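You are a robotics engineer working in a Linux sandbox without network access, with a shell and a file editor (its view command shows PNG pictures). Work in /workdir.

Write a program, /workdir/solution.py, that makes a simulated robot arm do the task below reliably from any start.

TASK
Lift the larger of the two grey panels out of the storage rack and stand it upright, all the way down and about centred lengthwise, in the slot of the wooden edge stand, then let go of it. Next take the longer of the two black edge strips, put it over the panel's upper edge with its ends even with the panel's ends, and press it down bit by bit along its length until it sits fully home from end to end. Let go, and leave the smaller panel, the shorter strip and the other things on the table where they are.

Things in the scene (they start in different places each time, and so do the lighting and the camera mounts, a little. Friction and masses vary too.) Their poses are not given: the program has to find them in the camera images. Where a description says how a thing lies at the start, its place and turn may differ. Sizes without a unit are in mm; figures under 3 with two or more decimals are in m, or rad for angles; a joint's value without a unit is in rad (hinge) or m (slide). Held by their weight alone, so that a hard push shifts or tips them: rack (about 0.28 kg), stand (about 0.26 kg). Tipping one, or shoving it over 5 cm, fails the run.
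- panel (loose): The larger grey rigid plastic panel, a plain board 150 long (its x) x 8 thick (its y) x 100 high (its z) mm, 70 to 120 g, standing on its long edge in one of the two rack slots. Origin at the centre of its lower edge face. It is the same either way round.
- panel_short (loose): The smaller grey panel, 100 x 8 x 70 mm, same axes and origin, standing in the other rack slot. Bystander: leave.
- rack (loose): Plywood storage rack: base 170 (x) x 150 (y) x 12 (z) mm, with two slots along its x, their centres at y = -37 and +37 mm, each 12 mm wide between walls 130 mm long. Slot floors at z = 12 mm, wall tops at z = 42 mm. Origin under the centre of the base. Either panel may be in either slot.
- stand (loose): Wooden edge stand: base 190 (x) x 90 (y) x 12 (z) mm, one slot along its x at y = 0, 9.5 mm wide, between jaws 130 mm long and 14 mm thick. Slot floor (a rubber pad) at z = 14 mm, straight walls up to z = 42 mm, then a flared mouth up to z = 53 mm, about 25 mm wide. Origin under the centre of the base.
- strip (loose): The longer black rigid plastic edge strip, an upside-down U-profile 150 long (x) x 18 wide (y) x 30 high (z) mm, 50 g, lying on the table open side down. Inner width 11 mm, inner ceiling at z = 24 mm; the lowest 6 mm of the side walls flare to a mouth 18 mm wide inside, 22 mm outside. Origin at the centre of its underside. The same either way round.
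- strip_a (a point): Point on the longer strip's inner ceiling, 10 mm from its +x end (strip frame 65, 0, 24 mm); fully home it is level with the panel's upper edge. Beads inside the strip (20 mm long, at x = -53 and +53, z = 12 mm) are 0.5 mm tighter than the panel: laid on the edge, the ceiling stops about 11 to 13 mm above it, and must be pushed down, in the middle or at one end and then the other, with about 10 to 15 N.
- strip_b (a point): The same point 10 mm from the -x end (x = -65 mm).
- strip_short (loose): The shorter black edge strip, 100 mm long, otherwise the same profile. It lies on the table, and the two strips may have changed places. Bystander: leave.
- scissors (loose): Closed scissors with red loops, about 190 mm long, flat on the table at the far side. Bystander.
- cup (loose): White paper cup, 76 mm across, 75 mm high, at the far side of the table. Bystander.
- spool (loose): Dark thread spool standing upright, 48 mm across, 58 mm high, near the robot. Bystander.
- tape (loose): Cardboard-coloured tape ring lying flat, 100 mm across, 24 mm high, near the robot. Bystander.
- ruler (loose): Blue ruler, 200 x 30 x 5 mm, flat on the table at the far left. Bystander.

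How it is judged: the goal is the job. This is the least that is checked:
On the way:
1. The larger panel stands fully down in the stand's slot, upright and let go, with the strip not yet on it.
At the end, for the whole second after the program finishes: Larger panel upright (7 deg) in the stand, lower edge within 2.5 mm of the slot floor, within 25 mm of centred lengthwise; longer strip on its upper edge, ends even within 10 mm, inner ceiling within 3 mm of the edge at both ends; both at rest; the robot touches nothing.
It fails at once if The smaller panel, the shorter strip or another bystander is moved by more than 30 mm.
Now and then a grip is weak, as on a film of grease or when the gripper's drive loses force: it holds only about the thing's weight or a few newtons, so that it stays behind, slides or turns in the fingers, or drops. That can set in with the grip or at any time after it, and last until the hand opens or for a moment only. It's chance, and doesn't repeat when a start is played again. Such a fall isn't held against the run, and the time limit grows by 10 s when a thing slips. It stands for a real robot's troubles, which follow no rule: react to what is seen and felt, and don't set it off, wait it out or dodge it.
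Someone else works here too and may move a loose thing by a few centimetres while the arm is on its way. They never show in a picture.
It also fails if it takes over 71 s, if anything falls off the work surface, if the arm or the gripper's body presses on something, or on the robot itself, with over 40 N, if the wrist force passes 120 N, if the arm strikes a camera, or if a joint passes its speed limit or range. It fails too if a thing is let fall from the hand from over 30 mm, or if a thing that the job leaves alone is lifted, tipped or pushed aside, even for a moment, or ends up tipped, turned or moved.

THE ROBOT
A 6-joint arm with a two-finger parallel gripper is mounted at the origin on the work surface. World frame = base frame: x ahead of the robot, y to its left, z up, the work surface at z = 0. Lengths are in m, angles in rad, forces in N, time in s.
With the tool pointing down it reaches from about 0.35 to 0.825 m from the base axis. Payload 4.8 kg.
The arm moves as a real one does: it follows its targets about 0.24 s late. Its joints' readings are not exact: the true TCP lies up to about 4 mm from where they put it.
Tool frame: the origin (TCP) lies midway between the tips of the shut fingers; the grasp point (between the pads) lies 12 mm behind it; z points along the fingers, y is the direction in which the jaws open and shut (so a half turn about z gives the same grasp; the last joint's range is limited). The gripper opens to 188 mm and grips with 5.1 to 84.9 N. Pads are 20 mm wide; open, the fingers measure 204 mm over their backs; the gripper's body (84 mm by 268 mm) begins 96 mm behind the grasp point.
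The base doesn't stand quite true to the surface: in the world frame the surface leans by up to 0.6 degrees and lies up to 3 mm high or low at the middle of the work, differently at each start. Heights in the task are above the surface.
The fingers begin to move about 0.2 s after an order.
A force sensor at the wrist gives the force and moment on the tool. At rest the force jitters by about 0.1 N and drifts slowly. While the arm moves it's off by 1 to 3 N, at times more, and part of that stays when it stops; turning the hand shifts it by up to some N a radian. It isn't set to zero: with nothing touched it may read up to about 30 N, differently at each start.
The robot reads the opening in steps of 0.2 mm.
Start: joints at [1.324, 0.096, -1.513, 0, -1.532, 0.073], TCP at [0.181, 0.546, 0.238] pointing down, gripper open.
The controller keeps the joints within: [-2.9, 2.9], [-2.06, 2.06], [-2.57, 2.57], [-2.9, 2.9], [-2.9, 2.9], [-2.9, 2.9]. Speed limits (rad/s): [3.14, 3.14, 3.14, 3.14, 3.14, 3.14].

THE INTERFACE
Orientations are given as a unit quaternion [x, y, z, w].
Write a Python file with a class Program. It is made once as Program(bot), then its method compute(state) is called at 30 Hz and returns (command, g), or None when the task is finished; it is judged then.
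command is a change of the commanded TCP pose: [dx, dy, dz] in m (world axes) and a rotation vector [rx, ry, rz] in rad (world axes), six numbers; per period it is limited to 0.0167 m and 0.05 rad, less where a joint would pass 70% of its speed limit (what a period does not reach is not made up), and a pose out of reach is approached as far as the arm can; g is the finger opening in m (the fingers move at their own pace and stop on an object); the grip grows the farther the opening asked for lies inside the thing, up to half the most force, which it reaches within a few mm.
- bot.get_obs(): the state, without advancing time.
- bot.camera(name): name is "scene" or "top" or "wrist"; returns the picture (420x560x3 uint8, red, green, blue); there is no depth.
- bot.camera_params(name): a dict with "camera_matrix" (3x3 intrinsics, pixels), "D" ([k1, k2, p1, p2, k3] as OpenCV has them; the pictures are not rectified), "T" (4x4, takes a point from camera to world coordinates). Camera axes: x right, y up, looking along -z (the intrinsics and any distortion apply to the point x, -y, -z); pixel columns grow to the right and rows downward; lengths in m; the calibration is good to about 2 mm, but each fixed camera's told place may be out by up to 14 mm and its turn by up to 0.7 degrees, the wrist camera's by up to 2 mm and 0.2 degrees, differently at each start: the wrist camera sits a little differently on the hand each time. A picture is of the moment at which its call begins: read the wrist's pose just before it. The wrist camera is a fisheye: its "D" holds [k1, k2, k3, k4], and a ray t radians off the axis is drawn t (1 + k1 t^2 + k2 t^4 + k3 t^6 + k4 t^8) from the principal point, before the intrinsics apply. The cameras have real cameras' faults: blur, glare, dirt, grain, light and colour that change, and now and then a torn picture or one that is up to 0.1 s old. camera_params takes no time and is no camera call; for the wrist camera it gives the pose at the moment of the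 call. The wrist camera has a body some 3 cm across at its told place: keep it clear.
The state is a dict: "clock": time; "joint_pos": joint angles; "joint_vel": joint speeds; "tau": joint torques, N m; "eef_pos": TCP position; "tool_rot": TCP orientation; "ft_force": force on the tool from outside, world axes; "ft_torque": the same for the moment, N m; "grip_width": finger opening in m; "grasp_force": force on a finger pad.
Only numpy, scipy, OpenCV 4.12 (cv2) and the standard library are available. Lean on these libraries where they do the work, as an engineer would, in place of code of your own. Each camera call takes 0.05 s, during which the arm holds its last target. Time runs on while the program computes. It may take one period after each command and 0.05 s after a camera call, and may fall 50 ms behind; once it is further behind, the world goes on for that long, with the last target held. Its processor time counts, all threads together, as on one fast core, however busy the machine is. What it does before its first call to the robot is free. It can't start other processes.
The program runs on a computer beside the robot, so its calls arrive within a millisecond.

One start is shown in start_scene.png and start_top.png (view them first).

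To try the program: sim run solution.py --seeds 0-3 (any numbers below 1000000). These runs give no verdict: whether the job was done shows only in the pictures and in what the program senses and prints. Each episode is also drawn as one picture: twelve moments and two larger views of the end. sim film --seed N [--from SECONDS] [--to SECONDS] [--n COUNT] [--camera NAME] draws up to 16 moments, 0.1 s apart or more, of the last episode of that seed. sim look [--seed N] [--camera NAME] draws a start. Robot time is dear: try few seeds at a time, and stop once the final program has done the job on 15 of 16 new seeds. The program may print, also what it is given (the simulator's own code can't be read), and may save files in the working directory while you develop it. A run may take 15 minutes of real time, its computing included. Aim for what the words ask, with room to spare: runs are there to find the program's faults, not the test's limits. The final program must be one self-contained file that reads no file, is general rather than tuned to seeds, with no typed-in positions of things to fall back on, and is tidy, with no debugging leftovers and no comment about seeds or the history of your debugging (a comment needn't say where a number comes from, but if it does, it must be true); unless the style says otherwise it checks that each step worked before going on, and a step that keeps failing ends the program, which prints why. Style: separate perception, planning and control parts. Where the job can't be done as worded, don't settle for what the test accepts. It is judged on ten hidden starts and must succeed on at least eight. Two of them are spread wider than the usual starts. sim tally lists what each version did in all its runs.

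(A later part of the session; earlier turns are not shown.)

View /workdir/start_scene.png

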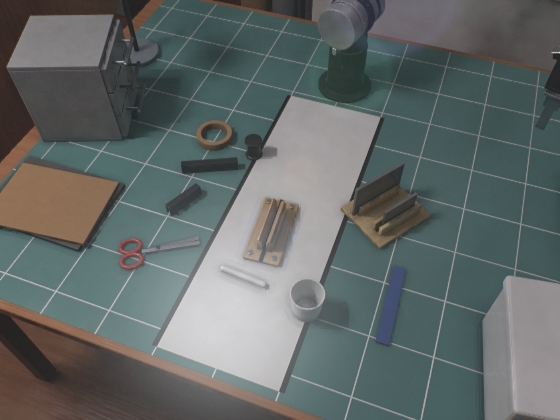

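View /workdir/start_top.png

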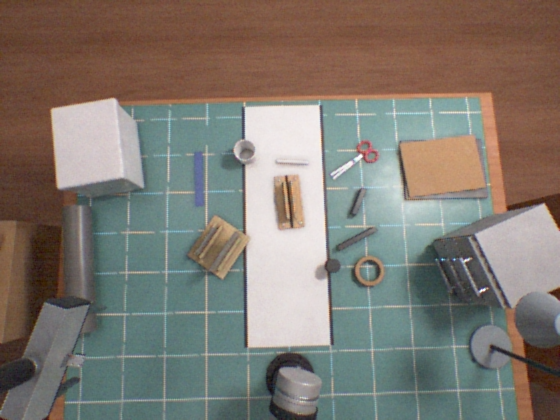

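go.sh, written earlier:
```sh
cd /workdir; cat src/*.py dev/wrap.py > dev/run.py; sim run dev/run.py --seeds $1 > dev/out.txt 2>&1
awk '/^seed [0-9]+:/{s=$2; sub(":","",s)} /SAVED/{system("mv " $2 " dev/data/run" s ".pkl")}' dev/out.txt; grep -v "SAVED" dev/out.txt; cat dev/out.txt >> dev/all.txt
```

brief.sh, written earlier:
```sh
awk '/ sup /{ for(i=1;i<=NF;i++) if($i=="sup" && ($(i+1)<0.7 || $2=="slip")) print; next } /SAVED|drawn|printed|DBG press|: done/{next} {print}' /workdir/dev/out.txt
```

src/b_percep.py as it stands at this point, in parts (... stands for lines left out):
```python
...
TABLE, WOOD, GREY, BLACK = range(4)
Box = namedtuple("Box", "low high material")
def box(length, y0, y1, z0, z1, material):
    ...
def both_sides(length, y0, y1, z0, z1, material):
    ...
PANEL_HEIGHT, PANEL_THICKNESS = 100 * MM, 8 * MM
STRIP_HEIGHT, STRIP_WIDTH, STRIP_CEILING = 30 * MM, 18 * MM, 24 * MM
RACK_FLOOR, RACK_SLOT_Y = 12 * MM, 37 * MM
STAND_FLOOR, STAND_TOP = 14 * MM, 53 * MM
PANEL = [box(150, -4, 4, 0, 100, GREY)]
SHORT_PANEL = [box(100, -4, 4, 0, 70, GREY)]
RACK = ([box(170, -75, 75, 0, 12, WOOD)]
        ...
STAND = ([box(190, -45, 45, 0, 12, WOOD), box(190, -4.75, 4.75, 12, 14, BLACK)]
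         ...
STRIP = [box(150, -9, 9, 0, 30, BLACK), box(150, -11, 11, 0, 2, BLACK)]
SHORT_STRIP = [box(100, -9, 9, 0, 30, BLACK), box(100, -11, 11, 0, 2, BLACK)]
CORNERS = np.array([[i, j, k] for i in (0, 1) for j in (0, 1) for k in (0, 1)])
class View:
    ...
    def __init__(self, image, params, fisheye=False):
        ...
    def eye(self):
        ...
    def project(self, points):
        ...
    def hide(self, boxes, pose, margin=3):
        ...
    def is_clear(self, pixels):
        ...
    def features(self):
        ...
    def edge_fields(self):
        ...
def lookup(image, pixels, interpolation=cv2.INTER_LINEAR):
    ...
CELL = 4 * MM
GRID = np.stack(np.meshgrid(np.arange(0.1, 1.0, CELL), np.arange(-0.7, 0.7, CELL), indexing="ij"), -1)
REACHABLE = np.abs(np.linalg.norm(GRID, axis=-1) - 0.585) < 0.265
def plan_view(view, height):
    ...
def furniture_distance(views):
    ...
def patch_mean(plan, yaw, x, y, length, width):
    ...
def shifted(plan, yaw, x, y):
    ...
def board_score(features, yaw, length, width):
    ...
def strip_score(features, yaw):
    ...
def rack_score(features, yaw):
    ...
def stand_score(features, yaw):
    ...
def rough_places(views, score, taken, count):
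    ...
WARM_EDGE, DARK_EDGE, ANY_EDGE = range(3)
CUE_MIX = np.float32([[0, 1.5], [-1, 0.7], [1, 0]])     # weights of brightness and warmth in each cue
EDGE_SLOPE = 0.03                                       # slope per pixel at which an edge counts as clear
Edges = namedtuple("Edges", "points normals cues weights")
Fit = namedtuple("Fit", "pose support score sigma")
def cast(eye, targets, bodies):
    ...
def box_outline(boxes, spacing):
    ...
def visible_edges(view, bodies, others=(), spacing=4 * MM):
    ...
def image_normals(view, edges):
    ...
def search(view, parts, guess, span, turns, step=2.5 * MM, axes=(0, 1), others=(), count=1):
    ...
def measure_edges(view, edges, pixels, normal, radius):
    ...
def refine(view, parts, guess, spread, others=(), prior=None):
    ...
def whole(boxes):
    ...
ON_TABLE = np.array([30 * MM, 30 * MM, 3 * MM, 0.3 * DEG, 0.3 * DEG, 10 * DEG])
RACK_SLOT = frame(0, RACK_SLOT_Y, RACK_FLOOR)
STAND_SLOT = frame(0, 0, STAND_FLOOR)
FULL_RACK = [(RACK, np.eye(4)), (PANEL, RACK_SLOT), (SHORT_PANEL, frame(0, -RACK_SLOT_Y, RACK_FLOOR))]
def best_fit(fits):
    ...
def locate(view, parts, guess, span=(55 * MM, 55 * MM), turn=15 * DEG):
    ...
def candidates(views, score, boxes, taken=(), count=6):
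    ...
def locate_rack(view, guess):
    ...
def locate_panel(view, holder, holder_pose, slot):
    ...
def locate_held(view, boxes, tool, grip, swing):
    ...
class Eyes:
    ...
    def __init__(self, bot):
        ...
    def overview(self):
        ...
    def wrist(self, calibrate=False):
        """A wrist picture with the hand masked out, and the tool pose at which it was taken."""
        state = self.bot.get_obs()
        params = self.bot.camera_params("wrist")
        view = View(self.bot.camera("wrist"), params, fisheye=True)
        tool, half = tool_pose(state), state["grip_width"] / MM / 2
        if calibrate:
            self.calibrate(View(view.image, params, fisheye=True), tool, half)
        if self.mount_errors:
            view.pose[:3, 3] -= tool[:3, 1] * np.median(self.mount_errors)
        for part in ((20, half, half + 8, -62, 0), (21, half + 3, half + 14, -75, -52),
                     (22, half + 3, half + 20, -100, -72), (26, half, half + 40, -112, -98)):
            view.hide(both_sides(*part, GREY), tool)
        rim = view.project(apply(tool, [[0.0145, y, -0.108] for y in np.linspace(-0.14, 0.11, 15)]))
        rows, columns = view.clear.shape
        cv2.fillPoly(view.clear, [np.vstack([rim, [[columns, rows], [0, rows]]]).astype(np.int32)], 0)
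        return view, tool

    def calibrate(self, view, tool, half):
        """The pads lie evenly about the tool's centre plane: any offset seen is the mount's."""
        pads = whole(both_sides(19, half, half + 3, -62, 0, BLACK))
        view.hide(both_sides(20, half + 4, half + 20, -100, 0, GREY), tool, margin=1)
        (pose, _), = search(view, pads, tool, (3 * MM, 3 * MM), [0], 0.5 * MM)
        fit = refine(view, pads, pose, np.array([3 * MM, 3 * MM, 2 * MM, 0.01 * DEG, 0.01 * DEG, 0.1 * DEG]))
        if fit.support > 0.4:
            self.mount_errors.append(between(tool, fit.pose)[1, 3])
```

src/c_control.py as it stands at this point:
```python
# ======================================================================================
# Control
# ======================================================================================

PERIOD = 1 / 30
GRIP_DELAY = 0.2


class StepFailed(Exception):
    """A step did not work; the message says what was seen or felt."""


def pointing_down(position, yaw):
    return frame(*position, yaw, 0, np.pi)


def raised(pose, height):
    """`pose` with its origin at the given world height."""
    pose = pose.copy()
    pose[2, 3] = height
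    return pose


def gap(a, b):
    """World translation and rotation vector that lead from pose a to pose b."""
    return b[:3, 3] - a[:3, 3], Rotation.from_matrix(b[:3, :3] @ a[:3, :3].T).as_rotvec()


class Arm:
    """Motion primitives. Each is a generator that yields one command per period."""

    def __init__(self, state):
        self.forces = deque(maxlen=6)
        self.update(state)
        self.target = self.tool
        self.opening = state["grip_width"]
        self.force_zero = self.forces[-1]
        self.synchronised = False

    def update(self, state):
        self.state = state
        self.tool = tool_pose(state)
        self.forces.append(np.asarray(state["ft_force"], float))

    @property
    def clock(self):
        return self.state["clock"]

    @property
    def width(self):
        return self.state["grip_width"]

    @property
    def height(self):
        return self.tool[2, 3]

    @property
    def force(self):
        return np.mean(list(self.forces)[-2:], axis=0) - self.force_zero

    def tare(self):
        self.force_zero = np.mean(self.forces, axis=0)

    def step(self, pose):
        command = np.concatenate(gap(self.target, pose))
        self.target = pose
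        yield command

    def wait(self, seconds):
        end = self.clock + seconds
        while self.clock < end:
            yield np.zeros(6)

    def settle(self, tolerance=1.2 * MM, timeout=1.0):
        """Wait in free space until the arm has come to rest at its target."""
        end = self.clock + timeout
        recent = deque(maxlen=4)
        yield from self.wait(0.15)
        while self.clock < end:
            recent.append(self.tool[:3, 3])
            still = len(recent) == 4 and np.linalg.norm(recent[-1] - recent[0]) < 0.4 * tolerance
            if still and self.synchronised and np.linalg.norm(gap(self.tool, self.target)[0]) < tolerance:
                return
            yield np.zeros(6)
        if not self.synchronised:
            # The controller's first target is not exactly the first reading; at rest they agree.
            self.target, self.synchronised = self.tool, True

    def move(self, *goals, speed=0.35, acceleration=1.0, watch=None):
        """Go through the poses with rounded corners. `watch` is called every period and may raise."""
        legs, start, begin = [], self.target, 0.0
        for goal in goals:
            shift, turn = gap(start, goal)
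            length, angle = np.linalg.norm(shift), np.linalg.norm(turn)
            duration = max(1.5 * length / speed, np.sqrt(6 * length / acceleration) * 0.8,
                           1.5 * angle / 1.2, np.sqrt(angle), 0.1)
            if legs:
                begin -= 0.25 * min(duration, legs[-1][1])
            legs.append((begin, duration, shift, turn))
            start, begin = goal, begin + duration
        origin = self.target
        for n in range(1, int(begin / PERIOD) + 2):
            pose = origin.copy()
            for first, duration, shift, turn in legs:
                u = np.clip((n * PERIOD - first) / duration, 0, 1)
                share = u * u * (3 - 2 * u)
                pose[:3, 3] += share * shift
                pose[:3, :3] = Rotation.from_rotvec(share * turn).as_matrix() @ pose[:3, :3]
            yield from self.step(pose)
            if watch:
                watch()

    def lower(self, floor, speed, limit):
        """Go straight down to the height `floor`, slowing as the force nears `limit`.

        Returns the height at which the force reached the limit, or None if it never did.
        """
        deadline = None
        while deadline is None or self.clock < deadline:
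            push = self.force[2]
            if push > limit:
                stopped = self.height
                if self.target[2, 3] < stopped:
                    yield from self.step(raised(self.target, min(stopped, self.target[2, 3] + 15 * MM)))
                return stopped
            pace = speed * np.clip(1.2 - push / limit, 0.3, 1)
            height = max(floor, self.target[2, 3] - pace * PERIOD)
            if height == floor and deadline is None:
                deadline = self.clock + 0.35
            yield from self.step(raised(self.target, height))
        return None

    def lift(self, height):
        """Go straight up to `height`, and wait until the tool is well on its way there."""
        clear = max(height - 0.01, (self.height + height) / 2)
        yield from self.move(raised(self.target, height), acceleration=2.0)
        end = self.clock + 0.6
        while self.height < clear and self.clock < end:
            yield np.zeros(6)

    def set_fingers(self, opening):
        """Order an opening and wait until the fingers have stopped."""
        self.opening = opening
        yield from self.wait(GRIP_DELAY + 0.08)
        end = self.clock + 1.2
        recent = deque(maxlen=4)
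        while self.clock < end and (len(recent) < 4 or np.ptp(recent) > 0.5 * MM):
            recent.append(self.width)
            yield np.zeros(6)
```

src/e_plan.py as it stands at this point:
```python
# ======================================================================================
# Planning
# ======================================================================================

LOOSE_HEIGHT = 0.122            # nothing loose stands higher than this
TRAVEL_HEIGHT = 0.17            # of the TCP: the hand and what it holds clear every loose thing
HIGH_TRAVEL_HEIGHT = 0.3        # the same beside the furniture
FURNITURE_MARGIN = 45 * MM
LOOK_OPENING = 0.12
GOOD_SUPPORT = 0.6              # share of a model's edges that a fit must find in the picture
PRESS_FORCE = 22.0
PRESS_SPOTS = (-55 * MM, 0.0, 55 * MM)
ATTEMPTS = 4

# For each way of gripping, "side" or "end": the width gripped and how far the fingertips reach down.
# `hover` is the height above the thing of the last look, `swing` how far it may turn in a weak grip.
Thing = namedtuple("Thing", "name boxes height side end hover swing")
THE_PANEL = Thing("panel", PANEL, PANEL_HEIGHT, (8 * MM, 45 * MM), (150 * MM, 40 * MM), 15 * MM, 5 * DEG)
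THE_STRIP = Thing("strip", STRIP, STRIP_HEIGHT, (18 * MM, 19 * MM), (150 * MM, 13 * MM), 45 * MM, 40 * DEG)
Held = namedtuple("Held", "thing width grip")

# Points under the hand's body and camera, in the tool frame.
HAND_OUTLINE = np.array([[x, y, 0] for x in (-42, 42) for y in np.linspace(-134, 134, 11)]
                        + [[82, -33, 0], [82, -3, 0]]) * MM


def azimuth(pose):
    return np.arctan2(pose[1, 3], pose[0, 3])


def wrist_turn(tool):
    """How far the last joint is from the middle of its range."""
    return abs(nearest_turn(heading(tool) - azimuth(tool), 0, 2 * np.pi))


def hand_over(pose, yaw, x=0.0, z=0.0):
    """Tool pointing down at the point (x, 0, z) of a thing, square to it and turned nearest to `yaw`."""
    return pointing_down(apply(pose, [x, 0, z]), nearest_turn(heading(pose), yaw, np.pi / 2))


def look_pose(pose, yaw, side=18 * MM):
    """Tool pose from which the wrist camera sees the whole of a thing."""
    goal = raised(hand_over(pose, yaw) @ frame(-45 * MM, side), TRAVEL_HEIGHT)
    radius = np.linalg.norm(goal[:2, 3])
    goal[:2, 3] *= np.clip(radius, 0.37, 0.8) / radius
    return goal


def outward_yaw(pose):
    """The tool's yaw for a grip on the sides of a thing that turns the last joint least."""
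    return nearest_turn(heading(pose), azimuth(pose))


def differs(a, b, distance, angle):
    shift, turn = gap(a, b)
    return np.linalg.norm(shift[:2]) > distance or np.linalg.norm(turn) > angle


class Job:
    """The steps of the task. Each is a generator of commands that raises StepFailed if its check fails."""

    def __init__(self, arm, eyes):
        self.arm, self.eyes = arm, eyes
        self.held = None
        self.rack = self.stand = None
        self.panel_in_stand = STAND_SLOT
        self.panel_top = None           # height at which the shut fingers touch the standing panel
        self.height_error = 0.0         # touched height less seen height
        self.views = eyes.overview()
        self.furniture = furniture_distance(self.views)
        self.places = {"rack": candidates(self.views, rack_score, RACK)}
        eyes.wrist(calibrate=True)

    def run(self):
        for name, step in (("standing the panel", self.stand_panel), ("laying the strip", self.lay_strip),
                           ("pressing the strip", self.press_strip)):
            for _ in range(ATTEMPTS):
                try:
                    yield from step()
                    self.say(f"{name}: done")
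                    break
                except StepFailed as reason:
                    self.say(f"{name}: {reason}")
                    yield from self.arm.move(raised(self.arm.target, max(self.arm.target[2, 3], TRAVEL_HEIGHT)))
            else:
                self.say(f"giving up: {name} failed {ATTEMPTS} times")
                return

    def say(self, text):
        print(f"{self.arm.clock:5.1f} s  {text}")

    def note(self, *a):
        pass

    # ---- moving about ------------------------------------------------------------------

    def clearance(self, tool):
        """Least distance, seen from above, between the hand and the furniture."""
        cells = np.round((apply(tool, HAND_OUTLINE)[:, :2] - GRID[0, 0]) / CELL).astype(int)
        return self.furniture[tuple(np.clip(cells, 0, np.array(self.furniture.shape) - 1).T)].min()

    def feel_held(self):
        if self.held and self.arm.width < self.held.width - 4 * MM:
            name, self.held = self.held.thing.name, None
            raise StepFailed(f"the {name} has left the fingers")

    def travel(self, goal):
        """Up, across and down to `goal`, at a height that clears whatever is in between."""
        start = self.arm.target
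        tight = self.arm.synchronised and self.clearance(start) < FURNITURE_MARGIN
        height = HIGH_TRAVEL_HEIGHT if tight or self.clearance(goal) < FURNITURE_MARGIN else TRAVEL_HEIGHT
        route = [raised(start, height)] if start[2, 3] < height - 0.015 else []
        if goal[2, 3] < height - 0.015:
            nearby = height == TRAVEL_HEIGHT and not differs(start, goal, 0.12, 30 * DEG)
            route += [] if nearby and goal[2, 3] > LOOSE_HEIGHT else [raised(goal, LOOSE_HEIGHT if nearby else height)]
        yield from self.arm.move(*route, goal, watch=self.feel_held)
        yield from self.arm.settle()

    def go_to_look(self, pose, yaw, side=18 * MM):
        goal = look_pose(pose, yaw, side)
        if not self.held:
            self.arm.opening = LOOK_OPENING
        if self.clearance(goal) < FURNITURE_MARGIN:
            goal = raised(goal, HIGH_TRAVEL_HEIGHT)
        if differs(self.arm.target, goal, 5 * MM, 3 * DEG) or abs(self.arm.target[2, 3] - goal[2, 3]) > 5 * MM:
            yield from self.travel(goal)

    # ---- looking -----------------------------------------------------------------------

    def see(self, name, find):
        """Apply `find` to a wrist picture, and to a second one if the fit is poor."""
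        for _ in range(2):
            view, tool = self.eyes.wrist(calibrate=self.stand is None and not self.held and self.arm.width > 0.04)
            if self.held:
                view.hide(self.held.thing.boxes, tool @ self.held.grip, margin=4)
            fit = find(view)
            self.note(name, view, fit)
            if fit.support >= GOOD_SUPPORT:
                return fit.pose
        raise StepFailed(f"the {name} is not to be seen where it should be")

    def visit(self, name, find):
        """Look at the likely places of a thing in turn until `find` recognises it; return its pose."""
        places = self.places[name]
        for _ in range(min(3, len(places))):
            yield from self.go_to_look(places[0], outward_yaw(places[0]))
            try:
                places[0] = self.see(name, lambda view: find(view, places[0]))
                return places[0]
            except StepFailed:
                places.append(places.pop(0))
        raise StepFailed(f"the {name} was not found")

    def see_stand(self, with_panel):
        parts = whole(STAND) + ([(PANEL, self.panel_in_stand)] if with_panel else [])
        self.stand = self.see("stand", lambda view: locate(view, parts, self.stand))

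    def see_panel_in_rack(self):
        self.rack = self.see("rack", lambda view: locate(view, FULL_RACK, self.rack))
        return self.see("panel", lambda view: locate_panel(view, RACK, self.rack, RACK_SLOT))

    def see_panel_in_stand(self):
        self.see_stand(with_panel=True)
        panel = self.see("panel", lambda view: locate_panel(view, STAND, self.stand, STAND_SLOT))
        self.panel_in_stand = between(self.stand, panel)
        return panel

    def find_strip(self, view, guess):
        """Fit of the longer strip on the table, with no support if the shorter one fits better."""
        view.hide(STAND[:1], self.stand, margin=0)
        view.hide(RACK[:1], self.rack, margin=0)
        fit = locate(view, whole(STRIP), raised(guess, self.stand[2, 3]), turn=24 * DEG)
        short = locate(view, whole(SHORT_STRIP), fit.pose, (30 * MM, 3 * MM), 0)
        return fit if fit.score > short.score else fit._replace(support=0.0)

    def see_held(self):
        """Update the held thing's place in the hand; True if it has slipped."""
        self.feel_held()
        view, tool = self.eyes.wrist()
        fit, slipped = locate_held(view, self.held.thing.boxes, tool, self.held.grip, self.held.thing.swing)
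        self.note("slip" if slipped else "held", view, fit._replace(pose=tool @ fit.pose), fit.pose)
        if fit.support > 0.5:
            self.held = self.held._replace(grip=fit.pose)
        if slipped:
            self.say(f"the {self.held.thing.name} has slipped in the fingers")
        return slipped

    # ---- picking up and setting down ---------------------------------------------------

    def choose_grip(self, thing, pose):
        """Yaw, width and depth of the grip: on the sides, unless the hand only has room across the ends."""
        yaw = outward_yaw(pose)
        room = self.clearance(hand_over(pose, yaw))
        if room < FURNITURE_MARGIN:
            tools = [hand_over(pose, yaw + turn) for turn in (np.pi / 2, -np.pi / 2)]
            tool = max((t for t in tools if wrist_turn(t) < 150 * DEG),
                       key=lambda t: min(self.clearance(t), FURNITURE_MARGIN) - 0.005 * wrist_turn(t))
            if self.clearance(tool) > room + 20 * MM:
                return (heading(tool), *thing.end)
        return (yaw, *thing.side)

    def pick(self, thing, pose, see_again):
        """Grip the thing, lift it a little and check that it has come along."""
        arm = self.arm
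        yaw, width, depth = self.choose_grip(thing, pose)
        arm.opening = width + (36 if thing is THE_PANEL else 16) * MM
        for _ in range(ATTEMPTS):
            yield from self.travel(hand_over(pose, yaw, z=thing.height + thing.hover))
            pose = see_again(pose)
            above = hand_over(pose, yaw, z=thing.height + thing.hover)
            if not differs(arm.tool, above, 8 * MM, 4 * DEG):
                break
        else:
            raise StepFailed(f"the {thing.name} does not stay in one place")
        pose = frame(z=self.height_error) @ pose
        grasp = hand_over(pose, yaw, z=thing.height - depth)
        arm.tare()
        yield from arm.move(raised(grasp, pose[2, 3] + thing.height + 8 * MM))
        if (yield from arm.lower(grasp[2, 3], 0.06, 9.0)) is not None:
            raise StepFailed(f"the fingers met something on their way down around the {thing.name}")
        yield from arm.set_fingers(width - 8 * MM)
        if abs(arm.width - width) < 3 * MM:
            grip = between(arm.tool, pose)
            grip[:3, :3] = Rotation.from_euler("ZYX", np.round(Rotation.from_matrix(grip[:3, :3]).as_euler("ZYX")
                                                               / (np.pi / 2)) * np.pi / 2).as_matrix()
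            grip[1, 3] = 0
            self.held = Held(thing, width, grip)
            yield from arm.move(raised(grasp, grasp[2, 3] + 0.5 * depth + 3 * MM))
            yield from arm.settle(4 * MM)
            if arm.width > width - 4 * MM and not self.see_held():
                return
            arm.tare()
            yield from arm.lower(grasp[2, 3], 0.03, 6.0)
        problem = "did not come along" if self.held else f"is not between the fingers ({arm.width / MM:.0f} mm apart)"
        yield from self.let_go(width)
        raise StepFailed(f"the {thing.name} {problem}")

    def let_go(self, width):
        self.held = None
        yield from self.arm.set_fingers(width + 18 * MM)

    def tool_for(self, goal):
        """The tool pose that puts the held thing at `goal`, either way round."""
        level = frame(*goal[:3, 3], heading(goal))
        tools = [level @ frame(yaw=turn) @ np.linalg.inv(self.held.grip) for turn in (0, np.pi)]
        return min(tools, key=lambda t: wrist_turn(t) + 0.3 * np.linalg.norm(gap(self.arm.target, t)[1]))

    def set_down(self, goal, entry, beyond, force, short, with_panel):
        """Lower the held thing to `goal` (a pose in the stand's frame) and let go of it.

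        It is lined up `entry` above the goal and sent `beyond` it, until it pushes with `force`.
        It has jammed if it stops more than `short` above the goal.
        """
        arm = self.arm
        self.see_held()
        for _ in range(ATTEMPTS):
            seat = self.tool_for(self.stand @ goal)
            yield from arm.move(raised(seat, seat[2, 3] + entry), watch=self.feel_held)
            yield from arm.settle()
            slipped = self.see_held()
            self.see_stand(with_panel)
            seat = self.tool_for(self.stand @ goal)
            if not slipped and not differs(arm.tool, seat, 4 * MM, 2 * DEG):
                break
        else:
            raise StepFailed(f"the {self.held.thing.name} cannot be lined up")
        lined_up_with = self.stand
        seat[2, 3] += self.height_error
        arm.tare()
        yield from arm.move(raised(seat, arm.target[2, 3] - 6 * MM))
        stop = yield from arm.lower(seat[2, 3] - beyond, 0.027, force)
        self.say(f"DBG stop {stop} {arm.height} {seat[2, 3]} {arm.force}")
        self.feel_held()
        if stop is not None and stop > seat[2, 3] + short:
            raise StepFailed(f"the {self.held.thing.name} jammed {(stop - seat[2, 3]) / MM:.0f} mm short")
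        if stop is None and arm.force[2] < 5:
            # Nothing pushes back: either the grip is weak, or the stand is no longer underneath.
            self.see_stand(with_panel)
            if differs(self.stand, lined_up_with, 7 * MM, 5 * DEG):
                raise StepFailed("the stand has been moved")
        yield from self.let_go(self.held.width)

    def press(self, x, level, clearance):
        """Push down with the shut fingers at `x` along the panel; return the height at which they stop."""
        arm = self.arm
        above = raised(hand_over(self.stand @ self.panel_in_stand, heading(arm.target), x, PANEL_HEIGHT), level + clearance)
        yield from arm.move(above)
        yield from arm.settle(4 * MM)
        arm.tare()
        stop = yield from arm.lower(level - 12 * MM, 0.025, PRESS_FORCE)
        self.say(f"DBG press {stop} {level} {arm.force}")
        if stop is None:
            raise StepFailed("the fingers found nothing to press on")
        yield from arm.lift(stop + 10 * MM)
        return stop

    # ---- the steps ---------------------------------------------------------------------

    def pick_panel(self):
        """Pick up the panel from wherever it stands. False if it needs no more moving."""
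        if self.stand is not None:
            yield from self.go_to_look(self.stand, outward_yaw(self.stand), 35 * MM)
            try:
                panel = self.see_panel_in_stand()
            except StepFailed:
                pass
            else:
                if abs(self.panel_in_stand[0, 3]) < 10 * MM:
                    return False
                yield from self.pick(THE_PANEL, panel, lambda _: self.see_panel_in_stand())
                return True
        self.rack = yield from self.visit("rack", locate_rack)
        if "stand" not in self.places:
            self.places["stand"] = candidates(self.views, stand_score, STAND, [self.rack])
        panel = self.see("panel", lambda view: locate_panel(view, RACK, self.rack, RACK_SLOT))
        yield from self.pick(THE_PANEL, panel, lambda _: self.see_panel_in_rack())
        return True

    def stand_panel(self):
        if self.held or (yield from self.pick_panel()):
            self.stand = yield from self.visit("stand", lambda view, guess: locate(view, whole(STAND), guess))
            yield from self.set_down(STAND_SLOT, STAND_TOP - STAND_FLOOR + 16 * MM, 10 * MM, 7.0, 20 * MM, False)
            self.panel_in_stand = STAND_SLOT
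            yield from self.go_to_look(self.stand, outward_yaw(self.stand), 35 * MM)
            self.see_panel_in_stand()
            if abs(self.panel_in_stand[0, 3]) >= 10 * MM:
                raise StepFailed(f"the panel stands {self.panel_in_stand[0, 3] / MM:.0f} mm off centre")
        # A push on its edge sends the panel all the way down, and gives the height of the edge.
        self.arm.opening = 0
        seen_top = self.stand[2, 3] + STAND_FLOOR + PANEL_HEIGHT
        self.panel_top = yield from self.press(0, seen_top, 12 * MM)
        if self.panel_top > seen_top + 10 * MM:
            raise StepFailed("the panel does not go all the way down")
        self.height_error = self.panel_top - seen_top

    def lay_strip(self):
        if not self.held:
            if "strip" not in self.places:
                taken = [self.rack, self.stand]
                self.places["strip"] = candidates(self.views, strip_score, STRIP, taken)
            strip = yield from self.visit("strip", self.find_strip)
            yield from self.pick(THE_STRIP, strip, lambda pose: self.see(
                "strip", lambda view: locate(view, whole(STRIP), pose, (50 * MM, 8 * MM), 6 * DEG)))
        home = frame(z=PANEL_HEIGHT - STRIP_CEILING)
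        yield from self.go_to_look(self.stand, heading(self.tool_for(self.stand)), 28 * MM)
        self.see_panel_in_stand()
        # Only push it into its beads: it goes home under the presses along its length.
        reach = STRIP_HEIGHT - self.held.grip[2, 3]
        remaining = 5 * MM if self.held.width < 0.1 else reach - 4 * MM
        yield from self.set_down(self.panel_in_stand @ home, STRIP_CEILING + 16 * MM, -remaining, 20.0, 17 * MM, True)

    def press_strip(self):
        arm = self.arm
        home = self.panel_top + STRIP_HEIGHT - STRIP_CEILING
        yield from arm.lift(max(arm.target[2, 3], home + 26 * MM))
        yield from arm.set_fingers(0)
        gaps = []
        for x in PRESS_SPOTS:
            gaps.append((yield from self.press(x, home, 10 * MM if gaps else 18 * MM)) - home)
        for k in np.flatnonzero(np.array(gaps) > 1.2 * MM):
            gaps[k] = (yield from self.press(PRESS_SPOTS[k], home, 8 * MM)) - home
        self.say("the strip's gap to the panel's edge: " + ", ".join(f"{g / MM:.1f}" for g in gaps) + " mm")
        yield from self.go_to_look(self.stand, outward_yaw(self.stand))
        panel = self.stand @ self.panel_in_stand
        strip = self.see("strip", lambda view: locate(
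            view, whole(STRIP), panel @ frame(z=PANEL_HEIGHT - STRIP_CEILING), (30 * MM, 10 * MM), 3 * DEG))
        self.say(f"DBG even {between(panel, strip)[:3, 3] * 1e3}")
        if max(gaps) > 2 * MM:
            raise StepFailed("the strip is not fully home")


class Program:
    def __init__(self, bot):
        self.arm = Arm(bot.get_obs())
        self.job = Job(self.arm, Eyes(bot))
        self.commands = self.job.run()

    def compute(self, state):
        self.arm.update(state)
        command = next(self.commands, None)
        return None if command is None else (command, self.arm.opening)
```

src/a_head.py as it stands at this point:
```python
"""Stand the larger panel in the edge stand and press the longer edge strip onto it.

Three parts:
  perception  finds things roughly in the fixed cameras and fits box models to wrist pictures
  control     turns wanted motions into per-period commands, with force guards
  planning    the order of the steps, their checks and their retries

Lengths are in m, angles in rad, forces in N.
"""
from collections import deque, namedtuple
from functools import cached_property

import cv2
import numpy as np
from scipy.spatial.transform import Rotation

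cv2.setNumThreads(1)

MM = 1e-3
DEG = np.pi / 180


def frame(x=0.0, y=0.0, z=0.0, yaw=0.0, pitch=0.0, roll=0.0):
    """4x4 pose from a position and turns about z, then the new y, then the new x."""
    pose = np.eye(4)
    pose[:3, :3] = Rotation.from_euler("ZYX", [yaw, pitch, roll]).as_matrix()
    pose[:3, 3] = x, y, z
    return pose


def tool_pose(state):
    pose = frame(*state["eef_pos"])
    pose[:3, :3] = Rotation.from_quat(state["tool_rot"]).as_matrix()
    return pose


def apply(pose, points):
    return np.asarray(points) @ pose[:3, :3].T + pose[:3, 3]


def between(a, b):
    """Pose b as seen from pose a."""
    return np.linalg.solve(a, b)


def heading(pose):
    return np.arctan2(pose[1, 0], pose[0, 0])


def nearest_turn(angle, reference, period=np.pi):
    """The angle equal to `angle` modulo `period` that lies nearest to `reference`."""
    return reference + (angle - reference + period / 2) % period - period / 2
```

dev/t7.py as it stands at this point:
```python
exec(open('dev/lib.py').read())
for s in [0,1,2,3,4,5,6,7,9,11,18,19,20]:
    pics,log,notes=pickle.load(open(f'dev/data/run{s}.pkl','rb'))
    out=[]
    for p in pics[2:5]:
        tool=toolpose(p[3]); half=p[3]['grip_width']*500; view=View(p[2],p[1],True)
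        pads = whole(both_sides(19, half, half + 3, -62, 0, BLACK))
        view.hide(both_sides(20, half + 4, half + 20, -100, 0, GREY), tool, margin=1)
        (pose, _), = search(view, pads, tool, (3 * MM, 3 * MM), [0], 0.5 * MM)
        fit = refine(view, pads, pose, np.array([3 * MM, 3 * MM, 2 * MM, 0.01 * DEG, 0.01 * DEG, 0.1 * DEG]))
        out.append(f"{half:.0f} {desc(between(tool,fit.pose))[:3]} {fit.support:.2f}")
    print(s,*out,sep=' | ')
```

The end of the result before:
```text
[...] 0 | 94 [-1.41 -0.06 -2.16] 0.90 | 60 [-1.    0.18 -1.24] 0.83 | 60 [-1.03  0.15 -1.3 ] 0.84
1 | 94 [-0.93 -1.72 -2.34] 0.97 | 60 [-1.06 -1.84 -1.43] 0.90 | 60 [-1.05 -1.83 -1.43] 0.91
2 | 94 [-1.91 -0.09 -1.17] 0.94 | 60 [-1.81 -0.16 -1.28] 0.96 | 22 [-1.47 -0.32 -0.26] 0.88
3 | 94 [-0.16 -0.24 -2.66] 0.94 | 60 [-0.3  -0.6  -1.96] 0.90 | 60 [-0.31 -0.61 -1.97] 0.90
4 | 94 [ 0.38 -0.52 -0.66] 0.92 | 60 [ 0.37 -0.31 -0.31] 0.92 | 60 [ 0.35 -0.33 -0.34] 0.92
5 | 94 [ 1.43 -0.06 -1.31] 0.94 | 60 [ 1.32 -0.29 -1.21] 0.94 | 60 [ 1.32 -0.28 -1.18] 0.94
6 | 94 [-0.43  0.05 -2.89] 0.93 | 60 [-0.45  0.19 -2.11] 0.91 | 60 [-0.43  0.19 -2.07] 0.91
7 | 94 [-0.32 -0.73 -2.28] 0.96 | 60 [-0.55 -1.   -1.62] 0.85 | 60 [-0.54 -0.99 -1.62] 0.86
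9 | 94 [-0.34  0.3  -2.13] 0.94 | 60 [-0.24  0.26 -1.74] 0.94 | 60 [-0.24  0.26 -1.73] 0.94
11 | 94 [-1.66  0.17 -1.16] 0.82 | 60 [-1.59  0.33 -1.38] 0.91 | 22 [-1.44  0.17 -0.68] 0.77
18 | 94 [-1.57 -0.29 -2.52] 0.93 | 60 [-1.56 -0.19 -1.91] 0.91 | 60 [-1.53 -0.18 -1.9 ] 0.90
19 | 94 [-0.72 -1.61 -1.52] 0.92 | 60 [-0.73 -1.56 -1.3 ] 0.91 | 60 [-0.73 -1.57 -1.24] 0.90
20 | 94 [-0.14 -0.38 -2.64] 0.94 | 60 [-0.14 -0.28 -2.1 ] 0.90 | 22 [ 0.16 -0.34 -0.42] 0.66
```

```bash
cd /workdir; python3 - <<'E'
s=open('src/b_percep.py').read()
s=s.replace("view.pose[:3, 3] -= tool[:3, 1] * np.median(self.mount_errors)","view.pose[:3, 3] -= tool[:3, :2] @ np.median(self.mount_errors, axis=0)")
s=s.replace('''        if fit.support > 0.4:
            self.mount_errors.append(between(tool, fit.pose)[1, 3])''','''        if fit.support > 0.7:
            self.mount_errors.append(between(tool, fit.pose)[:2, 3])''')
s=s.replace("The pads lie evenly about the tool's centre plane: any offset seen is the mount's.","The pads lie evenly about the tool's axis: any offset seen is the mount's.")
open('src/b_percep.py','w').write(s)

s=open('src/c_control.py').read()
s=s.replace('''    def lift(self''','''    def rock(self, across, floor, force=6.0, stroke=4 * MM):
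        """Sway once to either side while leaning down lightly, so that a wedged thing finds its way in."""
        centre, height = self.target, self.target[2, 3]
        for phase in np.linspace(0, 2 * np.pi, 36):
            height -= np.clip(1 - self.force[2] / force, -1, 1) * 0.015 * PERIOD
            yield from self.step(frame(*across * stroke * np.sin(phase)) @ raised(centre, max(floor, height)))
        yield from self.wait(0.2)

    def lift(self''')
s=s.replace('''    def set_fingers(self, opening):
        """Order an opening and wait until the fingers have stopped."""
        self.opening = opening
''','''    def set_fingers(self, opening):
        """Order an opening and wait until the fingers have stopped."""
        self.opening = opening
        if abs(self.width - opening) < 1.5 * MM:
            return
''')
open('src/c_control.py','w').write(s)

s=open('src/e_plan.py').read()
s=s.replace("LOOK_OPENING = 0.12","FURNITURE_DOUBT = 0.12          # nearer than this the hand feels its way down\nLOOK_OPENING = 0.08")
s=s.replace("(18 * MM, 19 * MM)","(18 * MM, 23 * MM)")
a=s.index("    def travel("); b=s.index("    # ---- looking")
s=s[:a]+'''    def travel(self, goal, opening=None):
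        """Up, across and down to `goal`, at a height that clears whatever is in between.

        The fingers go to `opening` once they are above the loose things.
        """
        arm, start = self.arm, self.arm.target

        def watch():
            self.feel_held()
            if opening is not None and arm.height > LOOSE_HEIGHT + 10 * MM:
                arm.opening = opening

        tight = min(self.clearance(goal), self.clearance(start) if arm.synchronised else 1) < FURNITURE_MARGIN
        height = HIGH_TRAVEL_HEIGHT if tight else TRAVEL_HEIGHT
        route = [raised(start, height)] if start[2, 3] < height - 0.015 else []
        if goal[2, 3] < height - 0.015:
            nearby = not tight and not differs(start, goal, 0.12, 30 * DEG)
            route += [] if nearby and goal[2, 3] > LOOSE_HEIGHT else [raised(goal, LOOSE_HEIGHT if nearby else height)]
        yield from arm.move(*route, goal, watch=watch, acceleration=0.7 if self.held else 1.0)
        yield from arm.settle()

    def go_to_look(self, pose, side=18 * MM):
        goal = look_pose(pose, heading(self.tool_for(pose)) if self.held else outward_yaw(pose), side)
        if self.clearance(goal) < FURNITURE_MARGIN:
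            goal = raised(goal, HIGH_TRAVEL_HEIGHT)
        if differs(self.arm.target, goal, 5 * MM, 3 * DEG) or abs(self.arm.target[2, 3] - goal[2, 3]) > 5 * MM:
            yield from self.travel(goal, None if self.held else LOOK_OPENING)

'''+s[b:]
s=s.replace("self.go_to_look(places[0], outward_yaw(places[0]))","self.go_to_look(places[0])")
s=s.replace("self.go_to_look(self.stand, outward_yaw(self.stand), ","self.go_to_look(self.stand, ")
s=s.replace("self.go_to_look(self.stand, outward_yaw(self.stand))","self.go_to_look(self.stand)")
s=s.replace("self.go_to_look(self.stand, heading(self.tool_for(self.stand)), ","self.go_to_look(self.stand, ")
a=s.index("    def choose_grip("); b=s.index("        yield from arm.set_fingers(width - 8 * MM)")
s=s[:a]+'''    def choose_grip(self, thing, pose):
        """Yaw, width and depth of the grip: on the sides, unless the hand only has room across the ends."""
        yaw, (width, depth) = outward_yaw(pose), thing.side
        room = self.clearance(hand_over(pose, yaw))
        tools = [hand_over(pose, yaw + turn) for turn in (np.pi / 2, -np.pi / 2)]
        end_tool = max((t for t in tools if wrist_turn(t) < 150 * DEG),
                       key=lambda t: min(self.clearance(t), FURNITURE_DOUBT) - 0.005 * wrist_turn(t))
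        by_ends = room < 10 * MM and self.clearance(end_tool) > room + 20 * MM
        if by_ends != (self.obstructions[thing.name] % 2 == 1):
            return (heading(end_tool), *thing.end)
        if thing is THE_STRIP:
            edge = apply(between(hand_over(pose, yaw), self.stand), [[x * MM, 0, 0] for x in range(-80, 81, 10)])
            if np.all(np.abs(edge[:, :2]) < (55 * MM, 147 * MM), axis=1).any():
                depth = 17 * MM         # keeps the hand's body above the standing panel
        return yaw, width, depth

    def feel_down(self, thing, floor):
        """Lower the open fingers to `floor`, slowly enough to stop in time if the hand meets furniture."""
        arm = self.arm
        yield from arm.set_fingers(arm.opening)
        arm.tare()
        speed = 0.04 if self.clearance(arm.target) < FURNITURE_DOUBT else 0.065
        if (yield from arm.lower(floor, speed, 8.0)) is not None:
            self.obstructions[thing.name] += 1
            raise StepFailed(f"the hand met something on its way down to the {thing.name}")

    def pick(self, thing, pose, see_again):
        """Grip the thing, lift it a little and check that it has come along."""
        arm = self.arm
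        yaw, width, depth = self.choose_grip(thing, pose)
        opening = min(width + (36 if thing is THE_PANEL else 16) * MM, 176 * MM)
        for _ in range(ATTEMPTS):
            above = hand_over(pose, yaw, z=thing.height + thing.hover)
            if self.clearance(above) < FURNITURE_DOUBT and above[2, 3] < LOOSE_HEIGHT:
                yield from self.travel(raised(above, TRAVEL_HEIGHT), opening)
                yield from self.feel_down(thing, above[2, 3])
                yield from arm.settle()
            else:
                yield from self.travel(above, opening)
            pose = see_again(pose)
            if not differs(arm.tool, hand_over(pose, yaw), 8 * MM, 4 * DEG):
                break
        else:
            raise StepFailed(f"the {thing.name} does not stay in one place")
        pose = frame(z=self.height_error) @ pose
        grasp = hand_over(pose, yaw, z=thing.height - depth)
        yield from arm.move(raised(grasp, arm.target[2, 3] - 5 * MM))
        yield from self.feel_down(thing, grasp[2, 3])
'''+s[b:]
s=s.replace('''        self.say(f"DBG stop''','''        for _ in range(2):
            if stop is not None and stop > seat[2, 3] + short:
                self.say(f"DBG rock {stop - seat[2, 3]} {arm.force}")
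                yield from arm.rock(self.stand[:3, 1], seat[2, 3] - beyond)
                stop = yield from arm.lower(seat[2, 3] - beyond, 0.027, force)
        self.say(f"DBG stop''')
s=s.replace('''        yield from arm.settle(4 * MM)
        arm.tare()
        stop = yield from arm.lower(level''','''        yield from arm.settle(4 * MM)
        yield from arm.set_fingers(0)
        arm.tare()
        stop = yield from arm.lower(level''')
s=s.replace("        self.height_error = 0.0 ","        self.obstructions = Counter()   # for each thing, how often the hand was stopped short of it\n        self.height_error = 0.0 ")
open('src/e_plan.py','w').write(s)
s=open('src/a_head.py').read()
s=s.replace("import deque,","import Counter, deque,")
open('src/a_head.py','w').write(s)
E
cat > dev/inj_drop.py <<'E'

def _run(self):
    arm=self.arm
    self.rack=self.places['rack'][0]
    self.stand=candidates(self.views, stand_score, STAND, [self.rack])[0]
    self.places["strip"] = candidates(self.views, strip_score, STRIP, [self.rack,self.stand])
    strip = yield from self.visit("strip", self.find_strip)
    yield from self.pick(THE_STRIP, strip, lambda pose: self.see("strip", lambda view: locate(view, whole(STRIP), pose, (50 * MM, 8 * MM), 6 * DEG)))
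    yield from arm.move(raised(arm.target,.17))
    p=arm.target.copy(); q=frame(0,.16,0)@p
    n=0
    for c in arm.move(q):
        n+=1
        if n==6: arm.opening=0.022
        yield c
    self.held=None; arm.opening=0.08
    for d in [(-.04,.05),(-.04,-.08),(-.04,.18)]:
        yield from arm.move(frame(*d,0)@p); yield from arm.settle(); self.eyes.wrist()
Job.run=_run
E
sed -i 's#dev/wrap.py >#$2 dev/wrap.py >#' dev/go.sh
bash dev/go.sh 6 >/dev/null; bash dev/brief.sh;  bash dev/go.sh 1,7,8,10 dev/inj_drop.py > /dev/null; bash dev/brief.sh
python3 - <<'E'
exec(open('/workdir/dev/lib.py').read())
ims=[]
for s in (1,7,8,10):
    pics,_,_=pickle.load(open(f'dev/data/run{s}.pkl','rb'))
    ims+=[np.clip(p[2][:330,:,::-1]*(230/np.percentile(p[2],97)),0,255).astype('u1') for p in pics[-3:]]
tile(ims,3)
E
```

View /workdir/dev/m.png

```text
seed 6: ran (47.8 s, 2.07 s of it while the program computed)
  peaks (forces smoothed over 0.04 s; joint_speed as a share of its limit): {'wrist_N': 25.81, 'joint_speed': 0.22}
     17.0 s  DBG stop 0.07540163429710153 0.07536529435209048 0.07236994976597144 [-0.13  0.19 12.96]
     36.0 s  DBG stop None 0.11118871550971844 0.10255236834904481 [ 0.26  0.01 10.03]
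     44.9 s  the strip's gap to the panel's edge: 1.1, 0.2, -0.1 mm
     46.4 s  DBG even [-0.88  0.12 76.2 ]
1 run
seed 1: stopped at 12.01 s: the program stopped with an error, or used up its computing time (12.01 s, 1.64 s of it while the program computed)
  peaks (forces smoothed over 0.04 s; joint_speed as a share of its limit): {'wrist_N': 1.73, 'joint_speed': 0.32}
    Traceback (most recent call last):
      File "/workdir/dev/run.py", line 1152, in compute
        try: r=super().compute(st)
               ~~~~~~~~~~~~~~~^^^^
      File "/workdir/dev/run.py", line 1104, in compute
        command = next(self.commands, None)
      File "/workdir/dev/run.py", line 1113, in _run
        yield from self.pick(THE_STRIP, strip, lambda pose: self.see("strip", lambda view: locate(view, whole(STRIP), pose, (50 * MM, 8 * MM), 6 * DEG)))
      File "/workdir/dev/run.py", line 954, in pick
        raise StepFailed(f"the {thing.name} {problem}")
    program.StepFailed: the strip did not come along
        10.6 slip   [ -1.03  -0.05  19.5   -0.02  -0.58 180.  ] sup 0.95 sc 42 [0.59 0.21 2.62]
     10.6 s  the strip has slipped in the fingers
seed 7: ran (18.21 s, 1.82 s of it while the program computed)
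  peaks (forces smoothed over 0.04 s; joint_speed as a share of its limit): {'wrist_N': 3.85, 'joint_speed': 0.3}
seed 8: ran (17.82 s, 1.68 s of it while the program computed)
  peaks (forces smoothed over 0.04 s; joint_speed as a share of its limit): {'wrist_N': 3.73, 'joint_speed': 0.27}; upsets: ['stand was moved 16 mm at 4.4 s']
seed 10: ran (18.29 s, 1.74 s of it while the program computed)
  peaks (forces smoothed over 0.04 s; joint_speed as a share of its limit): {'wrist_N': 3.62, 'joint_speed': 0.32}
4 run
```

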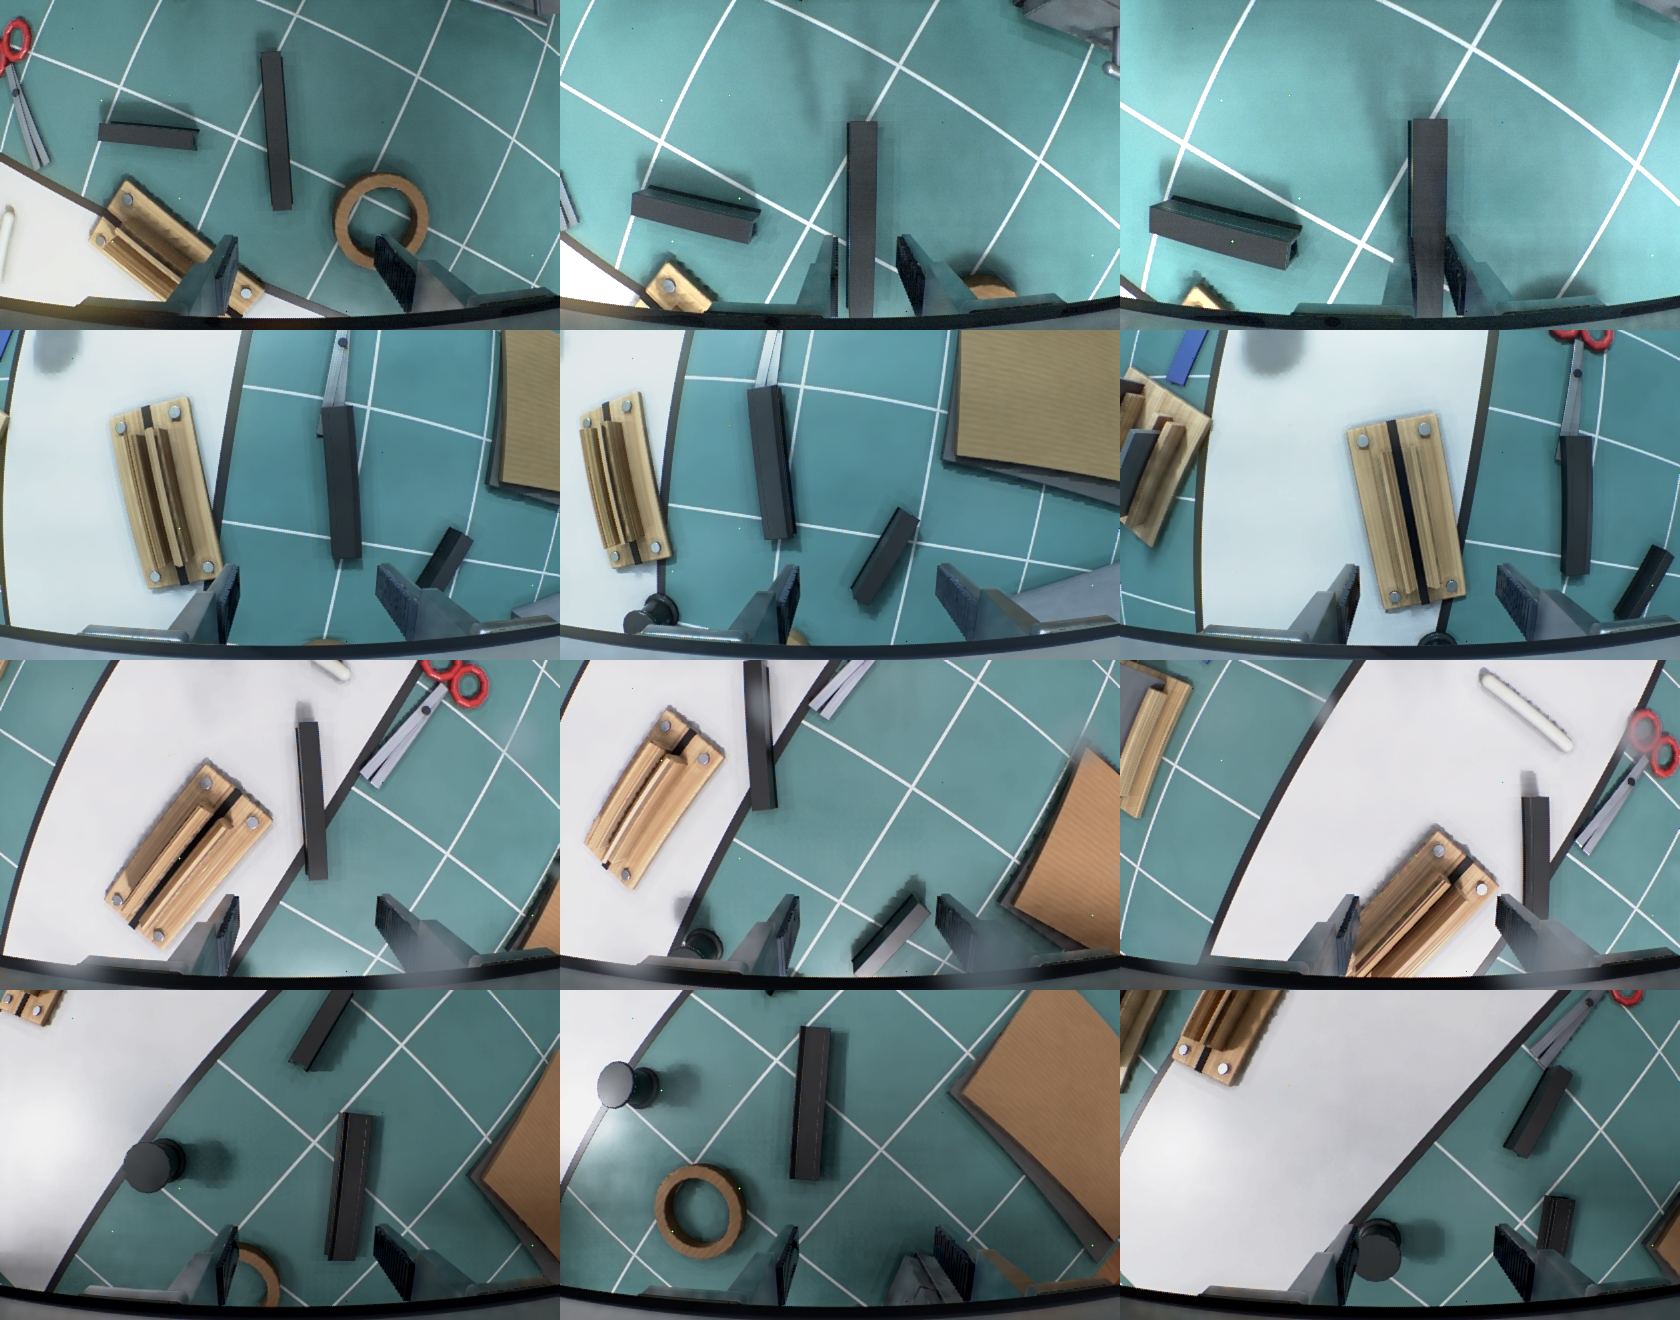

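```bash
cd /workdir; cat > dev/t8.py <<'E'
exec(open('dev/lib.py').read())
U=[box(150,-9,9,24,30,BLACK)]+both_sides(150,5.5,9,5,24,BLACK)+both_sides(150,8.5,11,0,5,BLACK)
def lying(roll,h):
    return frame(z=h)@frame(roll=roll)@frame(z=-15*MM)
H={'up':frame(),'L':lying(94*DEG,10*MM),'R':lying(-94*DEG,10*MM),'down':lying(np.pi,15*MM)}
ims=[]
for s in (7,8,10):
    pics,_,notes=pickle.load(open(f'dev/data/run{s}.pkl','rb'))
    g=[n for n in notes if n[1]=='strip'][0][6]
    pos=None
    for p in pics[-3:]:
        v=View(p[2],p[1],True); v.clear[300:]=0
        if pos is None:
            pos=max((locate(v,[(U,h)],frame(0,.04,0)@g,(.08,.08)) for h in H.values()),key=lambda f:f.score).pose
        fs={k:locate(v,[(U,h)],pos,(.015,.015),6*DEG) for k,h in H.items()}
        print(s,{k:(round(float(f.support),2),round(f.score)) for k,f in fs.items()})
        k=max(fs,key=lambda k:fs[k].score)
        c=v.project(apply(pos,[0,0,.01]))
        im=cv2.getRectSubPix(p[2][...,::-1].copy(),(60,190),tuple(map(float,c.round()))).astype('f4'); im=np.clip(im*200/np.percentile(im,50),0,255).astype('u1')
        ims.append(np.vstack([cv2.resize(im,None,fx=3,fy=3,interpolation=2),draw(v,[(U,fs[k].pose@H[k])],k=3,size=(60,190),center=c)]))
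tile(ims,9)
E
python3 dev/t8.py
```

View /workdir/dev/m.png

```text
7 {'up': (0.49, 22), 'L': (0.63, 50), 'R': (0.7, 59), 'down': (0.28, -15)}
7 {'up': (0.57, 36), 'L': (0.61, 46), 'R': (0.75, 71), 'down': (0.42, 14)}
7 {'up': (0.44, 18), 'L': (0.45, 21), 'R': (0.74, 74), 'down': (0.37, 5)}
8 {'up': (0.85, 74), 'L': (0.42, 12), 'R': (0.54, 31), 'down': (0.51, 28)}
8 {'up': (0.82, 67), 'L': (0.6, 43), 'R': (0.49, 23), 'down': (0.59, 52)}
8 {'up': (0.61, 52), 'L': (0.46, 25), 'R': (0.55, 38), 'down': (0.42, 18)}
10 {'up': (0.69, 54), 'L': (0.75, 71), 'R': (0.66, 56), 'down': (0.43, 18)}
10 {'up': (0.58, 36), 'L': (0.82, 76), 'R': (0.74, 69), 'down': (0.43, 14)}
10 {'up': (0.49, 19), 'L': (0.51, 27), 'R': (0.62, 35), 'down': (0.47, 22)}
```

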